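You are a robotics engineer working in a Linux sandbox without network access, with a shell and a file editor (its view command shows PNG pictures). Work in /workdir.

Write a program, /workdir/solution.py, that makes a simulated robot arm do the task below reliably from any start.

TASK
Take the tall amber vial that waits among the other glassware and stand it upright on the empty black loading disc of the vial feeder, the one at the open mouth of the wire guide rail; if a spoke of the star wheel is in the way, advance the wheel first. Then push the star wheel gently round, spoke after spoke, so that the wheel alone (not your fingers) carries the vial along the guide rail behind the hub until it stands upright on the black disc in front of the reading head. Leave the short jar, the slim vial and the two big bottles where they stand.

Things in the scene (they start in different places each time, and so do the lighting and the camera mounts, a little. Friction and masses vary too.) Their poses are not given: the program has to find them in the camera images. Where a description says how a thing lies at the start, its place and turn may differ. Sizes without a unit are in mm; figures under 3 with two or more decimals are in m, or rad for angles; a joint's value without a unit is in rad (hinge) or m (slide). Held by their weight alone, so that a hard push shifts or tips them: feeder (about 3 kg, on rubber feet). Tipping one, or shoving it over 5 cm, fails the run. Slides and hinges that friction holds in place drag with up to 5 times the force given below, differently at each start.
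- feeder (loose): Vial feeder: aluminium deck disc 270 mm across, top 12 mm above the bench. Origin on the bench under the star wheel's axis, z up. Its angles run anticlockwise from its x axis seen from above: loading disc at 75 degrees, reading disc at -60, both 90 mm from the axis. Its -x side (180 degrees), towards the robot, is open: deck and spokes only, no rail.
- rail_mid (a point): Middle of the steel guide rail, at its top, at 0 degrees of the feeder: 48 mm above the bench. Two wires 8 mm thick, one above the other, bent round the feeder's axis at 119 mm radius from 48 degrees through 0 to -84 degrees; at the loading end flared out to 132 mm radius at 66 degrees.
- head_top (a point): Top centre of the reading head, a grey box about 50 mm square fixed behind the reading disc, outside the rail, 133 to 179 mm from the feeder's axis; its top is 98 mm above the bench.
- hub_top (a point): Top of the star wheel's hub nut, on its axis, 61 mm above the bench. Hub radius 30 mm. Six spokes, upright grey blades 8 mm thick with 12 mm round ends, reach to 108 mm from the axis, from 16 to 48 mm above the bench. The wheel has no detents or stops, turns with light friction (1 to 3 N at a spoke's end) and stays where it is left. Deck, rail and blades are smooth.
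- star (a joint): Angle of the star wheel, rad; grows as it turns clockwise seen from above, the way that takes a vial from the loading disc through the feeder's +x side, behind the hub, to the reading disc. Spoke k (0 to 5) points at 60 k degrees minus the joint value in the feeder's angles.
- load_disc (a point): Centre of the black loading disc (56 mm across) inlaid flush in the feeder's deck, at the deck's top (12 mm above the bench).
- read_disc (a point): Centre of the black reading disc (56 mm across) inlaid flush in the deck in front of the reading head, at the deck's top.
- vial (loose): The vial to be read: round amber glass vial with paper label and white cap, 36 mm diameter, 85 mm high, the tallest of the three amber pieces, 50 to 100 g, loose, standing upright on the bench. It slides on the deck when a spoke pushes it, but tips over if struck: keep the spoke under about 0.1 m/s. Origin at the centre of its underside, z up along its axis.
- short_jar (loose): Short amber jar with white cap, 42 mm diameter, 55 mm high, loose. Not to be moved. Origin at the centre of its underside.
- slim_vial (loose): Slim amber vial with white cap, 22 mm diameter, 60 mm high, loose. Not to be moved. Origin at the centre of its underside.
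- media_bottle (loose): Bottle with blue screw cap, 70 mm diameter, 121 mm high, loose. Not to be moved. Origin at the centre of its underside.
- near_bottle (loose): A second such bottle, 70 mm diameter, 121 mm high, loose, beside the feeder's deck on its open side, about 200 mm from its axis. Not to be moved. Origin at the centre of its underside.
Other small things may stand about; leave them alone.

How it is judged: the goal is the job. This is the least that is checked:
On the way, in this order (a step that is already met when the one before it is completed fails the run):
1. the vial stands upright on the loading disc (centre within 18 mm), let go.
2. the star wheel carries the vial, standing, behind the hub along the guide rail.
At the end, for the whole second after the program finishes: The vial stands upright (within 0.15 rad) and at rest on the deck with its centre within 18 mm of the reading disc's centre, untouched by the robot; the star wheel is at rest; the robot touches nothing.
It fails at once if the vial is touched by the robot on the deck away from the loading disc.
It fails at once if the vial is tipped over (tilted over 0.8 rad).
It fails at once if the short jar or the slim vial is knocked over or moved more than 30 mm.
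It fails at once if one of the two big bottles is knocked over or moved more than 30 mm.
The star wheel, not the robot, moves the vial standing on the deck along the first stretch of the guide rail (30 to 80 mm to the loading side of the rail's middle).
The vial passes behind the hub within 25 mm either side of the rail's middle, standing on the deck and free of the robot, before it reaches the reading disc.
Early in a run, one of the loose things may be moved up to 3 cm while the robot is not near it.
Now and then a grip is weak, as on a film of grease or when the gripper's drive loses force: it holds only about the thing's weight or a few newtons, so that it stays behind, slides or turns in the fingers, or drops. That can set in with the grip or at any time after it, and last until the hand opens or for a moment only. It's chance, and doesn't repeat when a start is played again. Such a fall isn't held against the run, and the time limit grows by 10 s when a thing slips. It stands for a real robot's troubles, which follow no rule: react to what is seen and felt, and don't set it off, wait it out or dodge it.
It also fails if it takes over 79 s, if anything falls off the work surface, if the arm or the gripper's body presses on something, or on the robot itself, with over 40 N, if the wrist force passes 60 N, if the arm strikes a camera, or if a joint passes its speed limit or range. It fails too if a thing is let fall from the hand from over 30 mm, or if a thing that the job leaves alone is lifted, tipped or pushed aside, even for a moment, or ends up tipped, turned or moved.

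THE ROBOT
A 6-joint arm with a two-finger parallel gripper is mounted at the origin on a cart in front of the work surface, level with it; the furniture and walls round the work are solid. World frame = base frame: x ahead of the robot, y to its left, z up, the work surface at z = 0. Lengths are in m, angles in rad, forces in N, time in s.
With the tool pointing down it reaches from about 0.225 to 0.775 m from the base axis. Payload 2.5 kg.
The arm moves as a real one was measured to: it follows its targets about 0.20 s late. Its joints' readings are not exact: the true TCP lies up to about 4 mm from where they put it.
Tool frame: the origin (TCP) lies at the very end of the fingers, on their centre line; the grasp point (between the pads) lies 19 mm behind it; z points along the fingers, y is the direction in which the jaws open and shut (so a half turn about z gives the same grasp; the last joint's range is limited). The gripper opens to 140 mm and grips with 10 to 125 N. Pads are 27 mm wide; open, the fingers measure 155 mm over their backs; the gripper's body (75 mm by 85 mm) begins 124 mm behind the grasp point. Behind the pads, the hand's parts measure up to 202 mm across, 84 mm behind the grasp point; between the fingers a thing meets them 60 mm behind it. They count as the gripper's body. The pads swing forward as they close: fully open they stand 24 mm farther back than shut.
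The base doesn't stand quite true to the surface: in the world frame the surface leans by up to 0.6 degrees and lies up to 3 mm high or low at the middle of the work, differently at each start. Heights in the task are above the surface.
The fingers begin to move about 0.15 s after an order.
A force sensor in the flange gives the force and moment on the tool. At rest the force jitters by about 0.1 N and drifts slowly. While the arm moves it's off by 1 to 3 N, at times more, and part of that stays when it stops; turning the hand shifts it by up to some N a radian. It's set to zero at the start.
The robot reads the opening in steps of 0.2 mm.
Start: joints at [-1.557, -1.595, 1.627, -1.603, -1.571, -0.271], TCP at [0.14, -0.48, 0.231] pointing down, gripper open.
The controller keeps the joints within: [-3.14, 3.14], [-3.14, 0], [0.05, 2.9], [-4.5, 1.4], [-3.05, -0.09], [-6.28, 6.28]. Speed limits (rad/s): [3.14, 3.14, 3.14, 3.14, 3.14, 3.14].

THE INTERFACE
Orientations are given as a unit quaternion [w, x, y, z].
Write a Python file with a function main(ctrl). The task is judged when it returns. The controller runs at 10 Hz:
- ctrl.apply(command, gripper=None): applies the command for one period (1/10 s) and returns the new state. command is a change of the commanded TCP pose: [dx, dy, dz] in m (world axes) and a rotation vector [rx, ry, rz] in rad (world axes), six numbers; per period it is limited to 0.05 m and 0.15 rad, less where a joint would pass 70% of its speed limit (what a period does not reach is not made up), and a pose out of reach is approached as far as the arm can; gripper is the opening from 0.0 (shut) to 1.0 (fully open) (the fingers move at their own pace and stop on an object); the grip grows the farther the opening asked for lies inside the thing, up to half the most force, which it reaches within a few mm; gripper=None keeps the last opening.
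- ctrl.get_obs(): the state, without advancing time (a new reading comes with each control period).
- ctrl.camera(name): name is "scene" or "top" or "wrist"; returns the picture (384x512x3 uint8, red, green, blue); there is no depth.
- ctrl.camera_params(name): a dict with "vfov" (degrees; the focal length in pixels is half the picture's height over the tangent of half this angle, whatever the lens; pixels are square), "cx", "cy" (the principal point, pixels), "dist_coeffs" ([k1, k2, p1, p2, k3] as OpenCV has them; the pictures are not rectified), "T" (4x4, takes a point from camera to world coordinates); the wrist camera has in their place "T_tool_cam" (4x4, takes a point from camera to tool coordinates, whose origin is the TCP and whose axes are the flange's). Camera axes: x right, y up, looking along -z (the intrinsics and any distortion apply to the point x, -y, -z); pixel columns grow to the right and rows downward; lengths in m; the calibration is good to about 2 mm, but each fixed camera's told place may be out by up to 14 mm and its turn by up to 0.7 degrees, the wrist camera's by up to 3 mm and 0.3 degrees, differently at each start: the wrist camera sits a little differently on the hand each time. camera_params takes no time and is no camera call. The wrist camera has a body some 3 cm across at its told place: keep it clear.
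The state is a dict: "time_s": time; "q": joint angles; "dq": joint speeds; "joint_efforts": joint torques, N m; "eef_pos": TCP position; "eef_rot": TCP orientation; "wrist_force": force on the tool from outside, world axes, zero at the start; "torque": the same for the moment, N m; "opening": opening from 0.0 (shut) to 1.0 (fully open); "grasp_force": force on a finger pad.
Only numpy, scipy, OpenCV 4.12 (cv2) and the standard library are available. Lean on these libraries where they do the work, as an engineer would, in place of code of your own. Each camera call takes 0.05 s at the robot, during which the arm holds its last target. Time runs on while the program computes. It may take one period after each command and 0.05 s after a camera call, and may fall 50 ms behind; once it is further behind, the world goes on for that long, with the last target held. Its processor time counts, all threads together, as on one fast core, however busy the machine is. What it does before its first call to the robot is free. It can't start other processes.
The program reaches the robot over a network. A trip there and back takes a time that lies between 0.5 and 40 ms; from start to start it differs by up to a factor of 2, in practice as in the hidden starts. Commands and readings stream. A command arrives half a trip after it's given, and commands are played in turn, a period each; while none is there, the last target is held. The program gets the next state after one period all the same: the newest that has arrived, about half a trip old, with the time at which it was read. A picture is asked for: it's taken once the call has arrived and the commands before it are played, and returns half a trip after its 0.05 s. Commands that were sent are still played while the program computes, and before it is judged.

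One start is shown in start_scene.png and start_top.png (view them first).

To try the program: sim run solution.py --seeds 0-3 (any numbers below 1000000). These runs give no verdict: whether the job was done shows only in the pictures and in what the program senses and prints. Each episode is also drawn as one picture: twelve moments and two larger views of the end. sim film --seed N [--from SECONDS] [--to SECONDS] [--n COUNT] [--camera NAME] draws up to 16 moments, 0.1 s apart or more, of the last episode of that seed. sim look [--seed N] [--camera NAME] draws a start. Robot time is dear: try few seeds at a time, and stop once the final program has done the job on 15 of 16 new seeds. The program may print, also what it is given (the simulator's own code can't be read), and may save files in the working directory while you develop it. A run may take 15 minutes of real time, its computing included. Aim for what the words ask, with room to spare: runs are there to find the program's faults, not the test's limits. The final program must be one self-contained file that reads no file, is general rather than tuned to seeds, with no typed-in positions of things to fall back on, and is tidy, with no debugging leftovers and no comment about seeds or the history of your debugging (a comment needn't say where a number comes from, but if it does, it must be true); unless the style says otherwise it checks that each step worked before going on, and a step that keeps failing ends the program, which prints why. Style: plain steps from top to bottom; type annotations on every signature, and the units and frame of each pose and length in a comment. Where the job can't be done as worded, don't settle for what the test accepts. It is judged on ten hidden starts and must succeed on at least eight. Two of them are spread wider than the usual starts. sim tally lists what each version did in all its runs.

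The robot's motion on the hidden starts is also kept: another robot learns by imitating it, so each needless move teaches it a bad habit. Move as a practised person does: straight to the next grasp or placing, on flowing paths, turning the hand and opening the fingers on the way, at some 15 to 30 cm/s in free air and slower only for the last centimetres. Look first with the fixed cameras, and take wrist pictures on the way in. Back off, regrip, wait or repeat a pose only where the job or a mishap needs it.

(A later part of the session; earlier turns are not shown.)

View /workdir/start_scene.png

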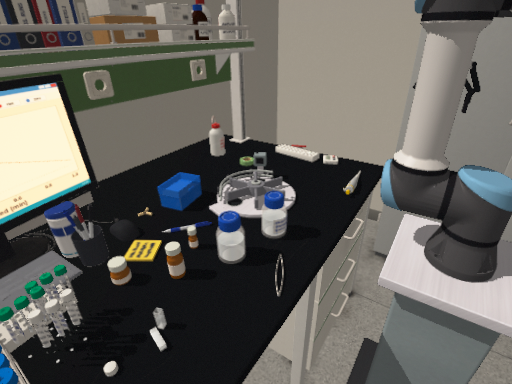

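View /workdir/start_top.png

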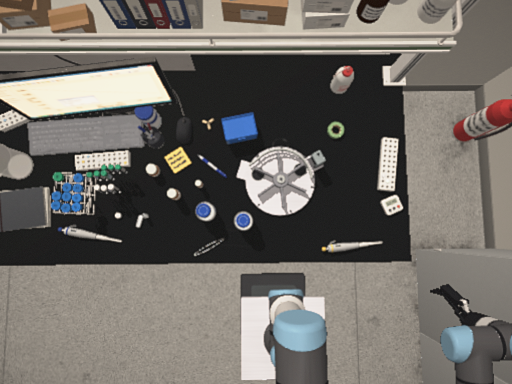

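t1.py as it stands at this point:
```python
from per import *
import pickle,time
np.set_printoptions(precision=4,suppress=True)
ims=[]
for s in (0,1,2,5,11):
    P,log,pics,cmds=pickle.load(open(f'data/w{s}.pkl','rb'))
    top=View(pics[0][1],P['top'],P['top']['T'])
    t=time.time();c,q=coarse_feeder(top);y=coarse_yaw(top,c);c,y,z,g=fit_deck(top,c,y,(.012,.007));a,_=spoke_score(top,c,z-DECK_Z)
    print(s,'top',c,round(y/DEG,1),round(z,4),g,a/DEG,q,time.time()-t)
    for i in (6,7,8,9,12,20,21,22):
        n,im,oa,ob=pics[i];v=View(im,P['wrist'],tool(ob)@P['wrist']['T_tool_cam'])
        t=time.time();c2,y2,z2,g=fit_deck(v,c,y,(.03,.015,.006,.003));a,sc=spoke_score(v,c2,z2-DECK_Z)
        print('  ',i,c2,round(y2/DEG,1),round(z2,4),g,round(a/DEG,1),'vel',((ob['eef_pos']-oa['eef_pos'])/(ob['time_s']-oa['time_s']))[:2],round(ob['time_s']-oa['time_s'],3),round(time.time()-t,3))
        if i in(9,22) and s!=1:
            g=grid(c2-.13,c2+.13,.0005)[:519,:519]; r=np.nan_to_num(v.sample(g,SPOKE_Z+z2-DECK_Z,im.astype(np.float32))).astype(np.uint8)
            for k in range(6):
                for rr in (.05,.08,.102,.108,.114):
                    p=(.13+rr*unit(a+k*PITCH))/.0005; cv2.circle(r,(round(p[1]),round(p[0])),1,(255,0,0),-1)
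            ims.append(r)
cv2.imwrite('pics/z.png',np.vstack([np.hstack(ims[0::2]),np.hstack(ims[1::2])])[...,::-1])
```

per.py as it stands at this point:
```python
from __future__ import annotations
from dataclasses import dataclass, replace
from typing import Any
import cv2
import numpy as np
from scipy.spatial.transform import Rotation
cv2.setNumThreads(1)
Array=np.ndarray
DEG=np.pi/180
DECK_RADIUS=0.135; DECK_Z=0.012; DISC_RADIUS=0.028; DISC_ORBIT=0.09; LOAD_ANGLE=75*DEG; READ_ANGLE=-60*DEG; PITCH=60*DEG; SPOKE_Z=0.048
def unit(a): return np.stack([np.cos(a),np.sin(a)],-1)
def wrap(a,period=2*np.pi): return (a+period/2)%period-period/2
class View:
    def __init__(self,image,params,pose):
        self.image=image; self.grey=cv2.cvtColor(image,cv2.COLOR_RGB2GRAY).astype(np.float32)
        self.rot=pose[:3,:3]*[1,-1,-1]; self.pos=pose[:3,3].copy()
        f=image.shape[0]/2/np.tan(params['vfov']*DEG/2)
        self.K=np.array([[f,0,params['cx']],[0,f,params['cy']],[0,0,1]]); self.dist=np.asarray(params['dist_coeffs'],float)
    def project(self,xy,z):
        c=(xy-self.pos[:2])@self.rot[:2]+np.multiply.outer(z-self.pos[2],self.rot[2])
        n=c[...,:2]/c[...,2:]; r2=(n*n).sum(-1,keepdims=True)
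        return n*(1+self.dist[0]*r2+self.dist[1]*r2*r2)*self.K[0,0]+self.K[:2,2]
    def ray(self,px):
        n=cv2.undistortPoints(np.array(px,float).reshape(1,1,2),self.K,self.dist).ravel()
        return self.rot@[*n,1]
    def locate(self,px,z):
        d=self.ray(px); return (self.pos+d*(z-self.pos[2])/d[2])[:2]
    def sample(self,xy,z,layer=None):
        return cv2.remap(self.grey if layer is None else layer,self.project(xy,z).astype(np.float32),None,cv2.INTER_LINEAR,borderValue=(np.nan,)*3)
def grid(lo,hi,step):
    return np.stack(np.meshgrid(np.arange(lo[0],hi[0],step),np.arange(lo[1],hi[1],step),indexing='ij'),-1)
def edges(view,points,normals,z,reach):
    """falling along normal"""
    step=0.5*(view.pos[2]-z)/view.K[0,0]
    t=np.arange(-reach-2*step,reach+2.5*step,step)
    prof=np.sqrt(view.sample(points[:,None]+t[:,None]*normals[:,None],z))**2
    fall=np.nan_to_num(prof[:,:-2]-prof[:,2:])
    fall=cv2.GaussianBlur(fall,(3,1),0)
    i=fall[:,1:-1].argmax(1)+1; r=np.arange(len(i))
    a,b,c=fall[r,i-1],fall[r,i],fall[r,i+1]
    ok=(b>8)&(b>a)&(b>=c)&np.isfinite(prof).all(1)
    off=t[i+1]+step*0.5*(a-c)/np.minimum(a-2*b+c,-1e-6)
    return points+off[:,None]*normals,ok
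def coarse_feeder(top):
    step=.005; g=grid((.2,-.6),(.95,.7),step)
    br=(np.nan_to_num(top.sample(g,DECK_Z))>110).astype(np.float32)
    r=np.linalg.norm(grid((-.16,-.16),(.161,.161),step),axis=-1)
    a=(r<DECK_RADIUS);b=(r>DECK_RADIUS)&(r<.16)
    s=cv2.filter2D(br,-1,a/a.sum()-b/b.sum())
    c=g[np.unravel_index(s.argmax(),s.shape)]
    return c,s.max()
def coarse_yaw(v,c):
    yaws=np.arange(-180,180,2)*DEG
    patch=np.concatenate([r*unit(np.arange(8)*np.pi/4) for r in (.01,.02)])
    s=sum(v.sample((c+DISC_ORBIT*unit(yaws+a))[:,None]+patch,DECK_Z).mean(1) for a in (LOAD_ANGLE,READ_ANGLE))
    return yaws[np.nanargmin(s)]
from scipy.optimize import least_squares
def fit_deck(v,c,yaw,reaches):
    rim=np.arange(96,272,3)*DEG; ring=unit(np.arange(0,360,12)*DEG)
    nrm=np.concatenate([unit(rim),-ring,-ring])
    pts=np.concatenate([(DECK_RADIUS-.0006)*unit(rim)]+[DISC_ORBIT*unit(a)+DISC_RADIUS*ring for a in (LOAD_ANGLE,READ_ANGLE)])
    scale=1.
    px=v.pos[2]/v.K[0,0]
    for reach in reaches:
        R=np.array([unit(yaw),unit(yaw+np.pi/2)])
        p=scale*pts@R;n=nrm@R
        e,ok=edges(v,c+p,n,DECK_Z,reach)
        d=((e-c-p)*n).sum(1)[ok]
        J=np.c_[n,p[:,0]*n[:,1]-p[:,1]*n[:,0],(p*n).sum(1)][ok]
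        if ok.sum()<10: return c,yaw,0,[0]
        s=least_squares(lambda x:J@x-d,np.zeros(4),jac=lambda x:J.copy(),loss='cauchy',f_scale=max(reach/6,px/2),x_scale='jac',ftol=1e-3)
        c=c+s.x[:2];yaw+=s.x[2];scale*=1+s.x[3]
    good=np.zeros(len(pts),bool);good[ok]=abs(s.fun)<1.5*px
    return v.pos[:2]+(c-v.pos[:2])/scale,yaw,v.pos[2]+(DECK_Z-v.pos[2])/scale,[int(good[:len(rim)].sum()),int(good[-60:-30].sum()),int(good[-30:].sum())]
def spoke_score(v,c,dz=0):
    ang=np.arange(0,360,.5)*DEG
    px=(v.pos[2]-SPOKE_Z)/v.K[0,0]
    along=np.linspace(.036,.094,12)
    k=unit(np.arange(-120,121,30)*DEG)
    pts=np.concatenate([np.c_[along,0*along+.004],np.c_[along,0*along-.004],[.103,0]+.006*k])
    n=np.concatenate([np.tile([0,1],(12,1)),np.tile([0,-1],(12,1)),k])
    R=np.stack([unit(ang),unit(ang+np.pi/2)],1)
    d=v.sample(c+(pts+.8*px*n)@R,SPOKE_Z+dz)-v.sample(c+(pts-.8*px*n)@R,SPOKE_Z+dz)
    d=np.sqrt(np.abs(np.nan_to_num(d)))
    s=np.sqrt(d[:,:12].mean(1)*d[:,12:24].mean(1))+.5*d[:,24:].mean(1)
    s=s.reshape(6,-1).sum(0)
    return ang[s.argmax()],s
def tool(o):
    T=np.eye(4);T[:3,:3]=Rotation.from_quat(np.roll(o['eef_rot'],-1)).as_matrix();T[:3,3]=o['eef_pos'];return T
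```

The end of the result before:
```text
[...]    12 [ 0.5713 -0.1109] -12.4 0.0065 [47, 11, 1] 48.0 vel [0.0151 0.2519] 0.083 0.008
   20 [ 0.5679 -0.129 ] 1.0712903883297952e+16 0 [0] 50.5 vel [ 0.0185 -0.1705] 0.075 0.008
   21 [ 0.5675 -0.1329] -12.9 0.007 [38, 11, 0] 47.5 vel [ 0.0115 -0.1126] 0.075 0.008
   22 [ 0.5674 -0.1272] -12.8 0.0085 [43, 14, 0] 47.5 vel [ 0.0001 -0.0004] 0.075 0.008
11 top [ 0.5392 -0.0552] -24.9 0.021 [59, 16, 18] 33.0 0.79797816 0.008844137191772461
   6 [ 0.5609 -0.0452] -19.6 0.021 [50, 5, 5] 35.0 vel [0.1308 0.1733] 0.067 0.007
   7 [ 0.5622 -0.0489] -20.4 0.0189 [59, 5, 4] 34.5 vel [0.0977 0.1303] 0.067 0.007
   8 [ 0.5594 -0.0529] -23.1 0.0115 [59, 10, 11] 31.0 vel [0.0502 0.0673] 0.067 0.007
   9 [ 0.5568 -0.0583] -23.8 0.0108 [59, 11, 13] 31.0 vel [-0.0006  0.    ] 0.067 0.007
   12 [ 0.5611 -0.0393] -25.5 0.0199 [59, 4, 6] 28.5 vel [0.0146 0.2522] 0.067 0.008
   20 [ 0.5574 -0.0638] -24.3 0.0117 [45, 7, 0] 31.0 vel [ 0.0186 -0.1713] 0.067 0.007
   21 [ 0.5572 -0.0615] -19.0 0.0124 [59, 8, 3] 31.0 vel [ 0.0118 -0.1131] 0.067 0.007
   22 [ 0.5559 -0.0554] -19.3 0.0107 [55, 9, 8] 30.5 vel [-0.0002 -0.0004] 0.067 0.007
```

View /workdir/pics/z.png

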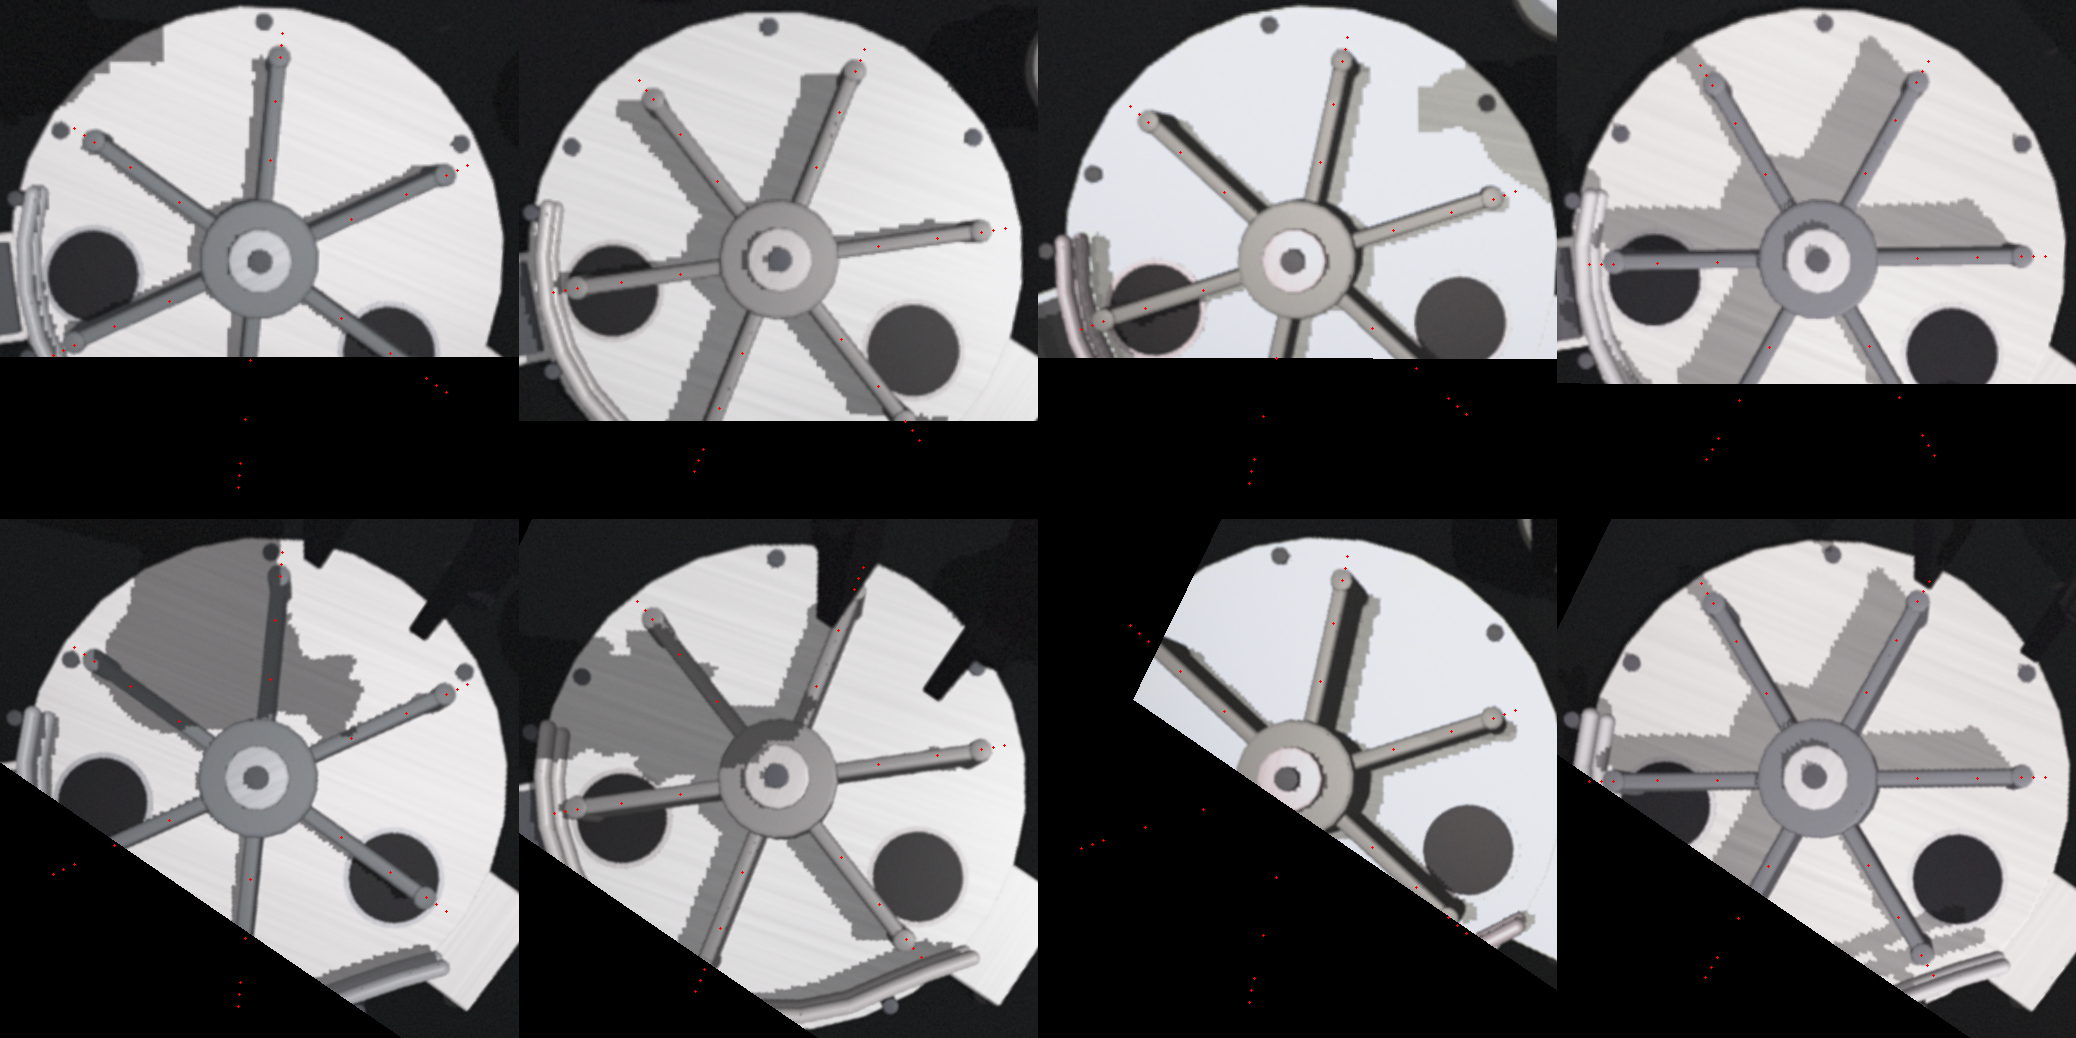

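```bash
cd /workdir; sed -i 's/DISC_RADIUS=0.028/DISC_RADIUS=0.025/; s/\[.103,0\]/[.102,0]/' per.py; sed -i 's/tool(ob)@/tool(oa)@/' t1.py; python3 t1.py
cat > t2.py <<'E'
from per import *
import pickle,time
np.set_printoptions(precision=4,suppress=True)
def circle(v,c,r,z,reaches):
    n=unit(np.arange(0,360,10)*DEG); px=(v.pos[2]-z)/v.K[0,0]
    for reach in reaches:
        e,ok=edges(v,c+r*n,n,z,reach)
        if ok.sum()<8: return c,0,0
        d=((e-c)*n).sum(1)[ok]-r;J=np.c_[n,np.ones(36)][ok]
        s=least_squares(lambda x:J@x-d,np.zeros(3),jac=lambda x:J.copy(),loss='cauchy',f_scale=px/2,ftol=1e-3)
        c=c+s.x[:2];r+=s.x[2]
    return c,r,(abs(s.fun)<px*.8).sum()/36
def caps(v,lo,hi,step):
    g=grid(lo,hi,step); w=np.nan_to_num(v.sample(g,.085,v.image.min(2).astype(np.float32)))
    m=(w>140).astype(np.uint8); dt=cv2.distanceTransform(m,cv2.DIST_L2,5)*step
    pk=(dt==cv2.dilate(dt,np.ones((15,15))))&(dt>.007)&(dt<.025)
    out=[]
    for c,r in zip(g[pk],dt[pk]):
        if all(np.linalg.norm(c-o[0])>.015 for o in out):
            out.append(circle(v,c,r,.085,(.006,.004)))
    return [o for o in out if o[2]>.6]
if __name__=='__main__':
  for s in range(12):
    d=pickle.load(open(f'data/s{s}.pkl','rb'));top=View(d['top'][0],d['top'][1],d['top'][1]['T'])
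    print(s,[(c.round(3).tolist(),round(float(r)*2000,1),round(float(q),2)) for c,r,q in caps(top,(.35,.1),(.7,.7),.002)])
  for s in (0,1,2,5,11):
    P,log,pics,cmds=pickle.load(open(f'data/w{s}.pkl','rb'))
    vs=[View(pics[i][1],P['wrist'],tool(pics[i][2])@P['wrist']['T_tool_cam']) for i in (16,17)]
    A,B=[caps(v,(.35,.1),(.7,.7),.001) for v in vs]
    for a in A:
        for b in B:
            if np.linalg.norm(a[0]-b[0])<.02:
                da=np.r_[a[0],.085]-vs[0].pos;db=np.r_[b[0],.085]-vs[1].pos
                t=np.linalg.lstsq(np.c_[da,-db],vs[1].pos-vs[0].pos,rcond=None)[0]
                print(s,vs[0].pos+t[0]*da,'dia',np.array([a[1]*2*t[0],b[1]*2*t[1]]),a[2],b[2])
E
python3 t2.py; python3 -c "
import pickle,cv2,numpy as np
D=[pickle.load(open(f'data/s{i}.pkl','rb')) for i in (2,6,10,5)]
f=lambda d:cv2.resize(d['scene'][0][190:310,130:280],None,fx=6,fy=6,interpolation=cv2.INTER_CUBIC)
cv2.imwrite('pics/z.png',np.vstack([np.hstack([f(D[0]),f(D[1])]),np.hstack([f(D[2]),f(D[3])])])[...,::-1])"
```

View /workdir/pics/z.png

```text
0 top [ 0.5722 -0.03  ] -22.4 0.0284 [59, 29, 30] 54.5 0.76404005 0.010416507720947266
   6 [ 0.5676 -0.0333] -14883164021349.2 -0.0127 [2, 8, 6] 54.0 vel [0.1307 0.1727] 0.067 0.009
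   7 [ 0.5673 -0.0338] -22.4 0.0187 [59, 10, 19] 54.5 vel [0.0973 0.1292] 0.075 0.006
   8 [ 0.5678 -0.0321] -22.2 0.0181 [59, 12, 27] 54.5 vel [0.0498 0.0663] 0.067 0.007
   9 [ 0.5686 -0.0305] -22.0 0.0179 [59, 14, 28] 54.5 vel [0.0004 0.    ] 0.067 0.006
   12 [ 0.568 -0.037] -22.4 0.0169 [59, 15, 25] 54.0 vel [0.0152 0.2517] 0.075 0.007
   20 [ 0.5681 -0.0257] -22.6 0.0148 [53, 21, 0] 54.5 vel [ 0.019  -0.1707] 0.067 0.006
   21 [ 0.5687 -0.0268] -22.0 0.0165 [59, 28, 13] 54.5 vel [ 0.0119 -0.1122] 0.075 0.006
   22 [ 0.5689 -0.0289] -22.0 0.0169 [54, 28, 17] 54.5 vel [-0.     -0.0001] 0.067 0.006
1 top [ 0.5569 -0.0154] 20.4 0.0109 [59, 30, 27] 56.0 0.7828891 0.00852513313293457
   6 [ 0.567  -0.0376] 68419873005063.9 0.0147 [33, 0, 4] 56.0 vel [0.1303 0.1723] 0.075 0.007
   7 [ 0.5667 -0.0353] 20.2 0.0151 [54, 24, 0] 56.0 vel [0.0975 0.1289] 0.075 0.006
   8 [ 0.5671 -0.0331] 20.4 0.0148 [58, 26, 0] 55.5 vel [0.05   0.0674] 0.075 0.006
   9 [ 0.5684 -0.0307] 20.8 0.015 [59, 30, 9] 56.0 vel [-0.0002 -0.0001] 0.083 0.006
   12 [ 0.5676 -0.0373] 20.5 0.0145 [59, 30, 17] 56.0 vel [0.0148 0.2512] 0.075 0.006
   20 [ 0.5692 -0.0253] 20.8 0.0133 [39, 30, 0] 56.0 vel [ 0.0185 -0.1699] 0.083 0.006
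   21 [ 0.5694 -0.0266] 20.9 0.0141 [48, 30, 0] 56.5 vel [ 0.0119 -0.1124] 0.075 0.006
   22 [ 0.5699 -0.0297] 21.0 0.0145 [46, 30, 7] 56.5 vel [-0.0001 -0.0002] 0.075 0.006
2 top [ 0.5472 -0.0223] -19.2 0.0304 [59, 30, 29] 37.5 0.7732071 0.0074310302734375
   6 [ 0.5368 -0.0338] -19.4 0.0135 [47, 11, 16] 37.5 vel [0.1302 0.1716] 0.083 0.006
   7 [ 0.5367 -0.0316] -19.2 0.0128 [59, 26, 26] 37.5 vel [0.0966 0.128 ] 0.083 0.006
   8 [ 0.5372 -0.0298] -19.0 0.0125 [59, 28, 27] 38.0 vel [0.0492 0.0663] 0.083 0.006
   9 [ 0.5382 -0.0279] -18.7 0.0124 [59, 29, 25] 38.0 vel [-0.0003  0.0005] 0.075 0.006
   12 [ 0.5375 -0.033 ] -19.0 0.0128 [56, 30, 26] 37.5 vel [0.0147 0.2517] 0.083 0.007
   20 [ 0.5369 -0.0215] -18.7 0.0118 [48, 30, 8] 38.0 vel [ 0.0186 -0.1692] 0.083 0.007
   21 [ 0.5371 -0.0227] -18.8 0.0118 [53, 29, 20] 38.0 vel [ 0.0117 -0.1111] 0.083 0.006
   22 [ 0.5375 -0.0253] -18.7 0.012 [51, 30, 27] 38.5 vel [ 0.0004 -0.0002] 0.075 0.006
5 top [ 0.5602 -0.1244] -11.6 0.0161 [59, 27, 25] 47.5 0.81941885 0.007884025573730469
   6 [ 0.5661 -0.1349] -10.8 0.0118 [57, 12, 0] 47.0 vel [0.1302 0.1707] 0.075 0.007
   7 [ 0.5667 -0.1322] -10.5 0.0115 [59, 14, 4] 47.0 vel [0.0974 0.1291] 0.075 0.006
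   8 [ 0.5678 -0.1294] -10.2 0.0109 [59, 19, 16] 47.0 vel [0.0505 0.0677] 0.075 0.006
   9 [ 0.5694 -0.1268] -10.0 0.0106 [59, 22, 24] 47.5 vel [-0.0002 -0.0004] 0.075 0.006
   12 [ 0.5673 -0.1337] -11.0 0.0078 [46, 30, 1] 47.0 vel [0.0151 0.2519] 0.083 0.007
   20 [ 0.5665 -0.1233] -39375425476422.1 0.0076 [21, 2, 0] 47.5 vel [ 0.0185 -0.1705] 0.075 0.007
   21 [ 0.5668 -0.1244] -10.6 0.0076 [37, 21, 0] 47.5 vel [ 0.0115 -0.1126] 0.075 0.006
   22 [ 0.5673 -0.1272] -10.5 0.0079 [42, 28, 0] 47.5 vel [ 0.0001 -0.0004] 0.075 0.006
11 top [ 0.5393 -0.0557] -21.8 0.0163 [59, 30, 29] 33.0 0.79797816 0.007779121398925781
   6 [ 0.5556 -0.0624] -21.4 0.0184 [50, 9, 3] 32.5 vel [0.1308 0.1733] 0.067 0.006
   7 [ 0.5564 -0.0605] -21.5 0.0156 [59, 12, 13] 30.0 vel [0.0977 0.1303] 0.067 0.006
   8 [ 0.5564 -0.059 ] -21.7 0.0119 [59, 18, 26] 30.5 vel [0.0502 0.0673] 0.067 0.006
   9 [ 0.557  -0.0583] -21.5 0.0116 [59, 21, 26] 31.0 vel [-0.0006  0.    ] 0.067 0.006
   12 [ 0.5576 -0.0578] -21.9 0.017 [56, 11, 12] 30.0 vel [0.0146 0.2522] 0.067 0.007
   20 [ 0.5553 -0.0525] -22.6 0.0095 [45, 14, 0] 30.5 vel [ 0.0186 -0.1713] 0.067 0.007
   21 [ 0.5561 -0.0541] -21.4 0.0119 [59, 30, 6] 31.0 vel [ 0.0118 -0.1131] 0.067 0.006
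   22 [ 0.5561 -0.0554] -21.5 0.0111 [55, 30, 15] 30.5 vel [-0.0002 -0.0004] 0.067 0.006
0 [([0.398, 0.677], 17.2, 0.83), ([0.44, 0.534], 17.9, 0.75), ([0.456, 0.53], 18.9, 0.67), ([0.468, 0.301], 23.6, 1.0), ([0.476, 0.609], 22.3, 1.0), ([0.504, 0.366], 35.4, 1.0), ([0.537, 0.278], 15.8, 0.67), ([0.579, 0.664], 21.5, 1.0), ([0.583, 0.691], 21.3, 0.97), ([0.584, 0.638], 21.8, 1.0), ([0.589, 0.382], 39.9, 1.0), ([0.677, 0.654], 18.4, 0.61), ([0.681, 0.597], 16.8, 0.64), ([0.679, 0.615], 18.2, 0.86), ([0.678, 0.635], 18.1, 0.78), ([0.699, 0.598], 17.4, 0.67), ([0.698, 0.617], 17.4, 0.64), ([0.696, 0.636], 17.3, 0.64)]
1 [([0.378, 0.688], 17.2, 0.78), ([0.414, 0.234], 14.8, 0.72), ([0.422, 0.546], 18.7, 0.75), ([0.435, 0.226], 15.6, 0.61), ([0.438, 0.542], 19.5, 0.67), ([0.444, 0.374], 39.5, 1.0), ([0.456, 0.621], 22.3, 1.0), ([0.507, 0.431], 23.2, 1.0), ([0.546, 0.232], 35.4, 1.0), ([0.557, 0.677], 21.6, 1.0), ([0.562, 0.651], 22.3, 1.0), ([0.56, 0.703], 21.9, 1.0), ([0.652, 0.667], 18.7, 0.61), ([0.655, 0.648], 17.6, 0.75), ([0.657, 0.628], 18.2, 0.75), ([0.673, 0.649], 16.1, 0.69)]
2 [([0.398, 0.682], 16.6, 0.83), ([0.416, 0.254], 14.8, 0.67), ([0.43, 0.357], 40.6, 1.0), ([0.44, 0.242], 15.6, 0.64), ([0.466, 0.531], 19.3, 0.81), ([0.476, 0.613], 22.4, 1.0), ([0.494, 0.402], 35.9, 1.0), ([0.555, 0.401], 24.4, 1.0), ([0.58, 0.67], 21.7, 1.0), ([0.583, 0.696], 21.3, 0.97), ([0.585, 0.643], 21.8, 1.0), ([0.674, 0.592], 29.8, 0.61), ([0.676, 0.659], 18.9, 0.67), ([0.679, 0.64], 18.1, 0.75), ([0.697, 0.642], 17.8, 0.69)]
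3 [([0.389, 0.682], 21.5, 0.64), ([0.435, 0.171], 36.3, 1.0), ([0.453, 0.512], 18.3, 0.81), ([0.46, 0.35], 39.0, 1.0), ([0.463, 0.593], 22.0, 1.0), ([0.524, 0.307], 23.8, 1.0), ([0.559, 0.696], 11.3, 0.69), ([0.564, 0.65], 21.3, 1.0), ([0.567, 0.676], 21.3, 1.0), ([0.569, 0.623], 21.5, 1.0), ([0.657, 0.698], 16.4, 0.75), ([0.661, 0.64], 17.4, 0.61), ([0.663, 0.621], 17.1, 0.83), ([0.667, 0.583], 17.2, 0.61), ([0.664, 0.602], 17.8, 0.78), ([0.674, 0.699], 16.2, 0.78), ([0.683, 0.604], 17.3, 0.69), ([0.681, 0.623], 16.5, 0.69), ([0.685, 0.584], 16.9, 0.69)]
4 [([0.38, 0.661], 17.3, 0.61), ([0.388, 0.698], 22.4, 0.64), ([0.422, 0.306], 17.4, 0.64), ([0.449, 0.526], 18.5, 0.83), ([0.46, 0.606], 21.7, 1.0), ([0.476, 0.401], 23.0, 1.0), ([0.533, 0.324], 39.1, 0.97), ([0.561, 0.661], 21.5, 1.0), ([0.564, 0.687], 21.1, 1.0), ([0.565, 0.635], 21.5, 1.0), ([0.579, 0.407], 35.6, 1.0), ([0.62, 0.398], 18.0, 0.67), ([0.651, 0.351], 20.4, 0.67), ([0.657, 0.65], 17.4, 0.69), ([0.657, 0.631], 18.2, 0.72), ([0.675, 0.632], 16.8, 0.67), ([0.674, 0.651], 16.1, 0.81), ([0.69, 0.397], 17.9, 0.64)]
5 [([0.39, 0.668], 18.6, 0.67), ([0.394, 0.693], 21.8, 0.69), ([0.448, 0.524], 19.0, 0.64), ([0.453, 0.378], 40.4, 1.0), ([0.467, 0.603], 22.2, 1.0), ([0.472, 0.282], 24.7, 1.0), ([0.57, 0.657], 21.6, 1.0), ([0.574, 0.63], 22.1, 1.0), ([0.573, 0.683], 21.7, 0.97), ([0.591, 0.272], 35.8, 1.0), ([0.628, 0.393], 18.2, 0.61), ([0.665, 0.583], 33.7, 0.61), ([0.668, 0.608], 17.8, 0.83), ([0.699, 0.393], 18.8, 0.72)]
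6 [([0.378, 0.646], 16.5, 0.61), ([0.382, 0.666], 18.4, 0.81), ([0.384, 0.358], 35.1, 1.0), ([0.387, 0.69], 21.7, 0.64), ([0.427, 0.524], 18.4, 0.75), ([0.444, 0.303], 39.8, 1.0), ([0.453, 0.518], 17.5, 0.75), ([0.46, 0.6], 22.0, 1.0), ([0.524, 0.411], 23.1, 1.0), ([0.542, 0.335], 15.4, 0.69), ([0.563, 0.657], 21.1, 1.0), ([0.567, 0.301], 22.7, 0.64), ([0.566, 0.683], 21.3, 0.97), ([0.568, 0.631], 21.5, 1.0), ([0.659, 0.647], 18.2, 0.61), ([0.659, 0.346], 20.5, 0.64), ([0.661, 0.583], 34.0, 0.64), ([0.662, 0.609], 18.3, 0.83), ([0.661, 0.628], 17.1, 0.78), ([0.698, 0.392], 18.5, 0.72)]
7 [([0.382, 0.65], 15.2, 0.61), ([0.391, 0.695], 21.8, 0.67), ([0.425, 0.372], 23.6, 1.0), ([0.431, 0.53], 18.4, 0.72), ([0.465, 0.605], 21.9, 1.0), ([0.469, 0.227], 36.2, 1.0), ([0.549, 0.322], 40.4, 1.0), ([0.567, 0.662], 21.9, 1.0), ([0.568, 0.689], 21.4, 0.97), ([0.571, 0.636], 22.3, 1.0), ([0.664, 0.654], 18.6, 0.61), ([0.665, 0.635], 18.6, 0.78), ([0.668, 0.616], 18.1, 0.67), ([0.684, 0.636], 17.4, 0.69), ([0.682, 0.656], 17.7, 0.67), ([0.691, 0.415], 17.7, 0.64), ([0.696, 0.657], 12.9, 0.78)]
8 [([0.374, 0.103], 11.7, 0.64), ([0.388, 0.668], 16.9, 0.78), ([0.392, 0.691], 21.7, 0.67), ([0.432, 0.525], 19.0, 0.75), ([0.447, 0.521], 19.4, 0.64), ([0.46, 0.275], 40.3, 1.0), ([0.465, 0.6], 22.1, 1.0), ([0.529, 0.251], 24.0, 1.0), ([0.569, 0.655], 21.7, 1.0), ([0.572, 0.681], 21.0, 0.94), ([0.574, 0.629], 21.8, 1.0), ([0.59, 0.393], 35.6, 1.0), ([0.662, 0.579], 29.0, 0.75), ([0.665, 0.646], 17.1, 0.64), ([0.683, 0.647], 16.4, 0.75), ([0.687, 0.608], 17.8, 0.61), ([0.684, 0.627], 17.7, 0.72), ([0.697, 0.581], 28.0, 0.78), ([0.697, 0.647], 12.7, 0.78)]
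9 [([0.404, 0.677], 17.7, 0.75), ([0.409, 0.701], 22.5, 0.72), ([0.431, 0.304], 24.3, 1.0), ([0.447, 0.535], 19.7, 0.67), ([0.471, 0.528], 18.1, 0.72), ([0.48, 0.61], 22.1, 1.0), ([0.517, 0.321], 40.3, 1.0), ([0.559, 0.397], 35.8, 1.0), ([0.584, 0.665], 22.1, 1.0), ([0.588, 0.639], 22.7, 1.0), ([0.587, 0.691], 21.5, 1.0), ([0.68, 0.59], 34.4, 0.67), ([0.681, 0.617], 17.6, 0.86), ([0.68, 0.636], 17.7, 0.72), ([0.7, 0.618], 17.9, 0.67), ([0.698, 0.637], 17.8, 0.67)]
10 [([0.388, 0.68], 17.0, 0.81), ([0.4, 0.29], 24.2, 1.0), ([0.408, 0.413], 39.3, 1.0), ([0.451, 0.354], 35.4, 1.0), ([0.456, 0.53], 18.4, 0.83), ([0.465, 0.612], 21.8, 1.0), ([0.569, 0.668], 21.5, 1.0), ([0.573, 0.641], 21.4, 1.0), ([0.571, 0.694], 21.9, 1.0)]
11 [([0.368, 0.668], 16.7, 0.78), ([0.389, 0.371], 39.3, 1.0), ([0.411, 0.526], 18.1, 0.75), ([0.445, 0.602], 21.8, 1.0), ([0.474, 0.319], 22.6, 1.0), ([0.53, 0.331], 28.0, 0.69), ([0.533, 0.24], 35.4, 1.0), ([0.548, 0.658], 21.2, 1.0), ([0.55, 0.684], 21.3, 0.97), ([0.552, 0.632], 20.8, 1.0), ([0.642, 0.648], 18.2, 0.61), ([0.645, 0.61], 18.1, 0.81), ([0.644, 0.629], 18.2, 0.78)]
0 [0.4965 0.3471 0.1012] dia [0.0322 0.0318] 0.9444444444444444 0.7777777777777778
0 [0.5801 0.3859 0.0724] dia [0.037  0.0367] 0.9444444444444444 1.0
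1 [0.5168 0.4221 0.0691] dia [0.0212 0.0211] 0.9722222222222222 1.0
2 [0.4219 0.3565 0.0693] dia [0.0368 0.0363] 0.8333333333333334 1.0
2 [0.4963 0.4038 0.0983] dia [0.0322 0.0317] 1.0 0.8611111111111112
2 [0.5445 0.3983 0.0746] dia [0.021  0.0206] 1.0 1.0
5 [0.4761 0.2874 0.0582] dia [0.0219 0.0217] 0.9722222222222222 0.9722222222222222
5 [0.5685 0.2859 0.082 ] dia [0.0342 0.0338] 0.9166666666666666 0.75
11 [0.4107 0.3764 0.0664] dia [0.0369 0.036 ] 0.7777777777777778 0.6666666666666666
11 [0.4944 0.3243 0.0732] dia [0.0214 0.0202] 0.6666666666666666 0.9166666666666666
11 [0.541  0.2693 0.0992] dia [0.032  0.0312] 0.8055555555555556 1.0
```

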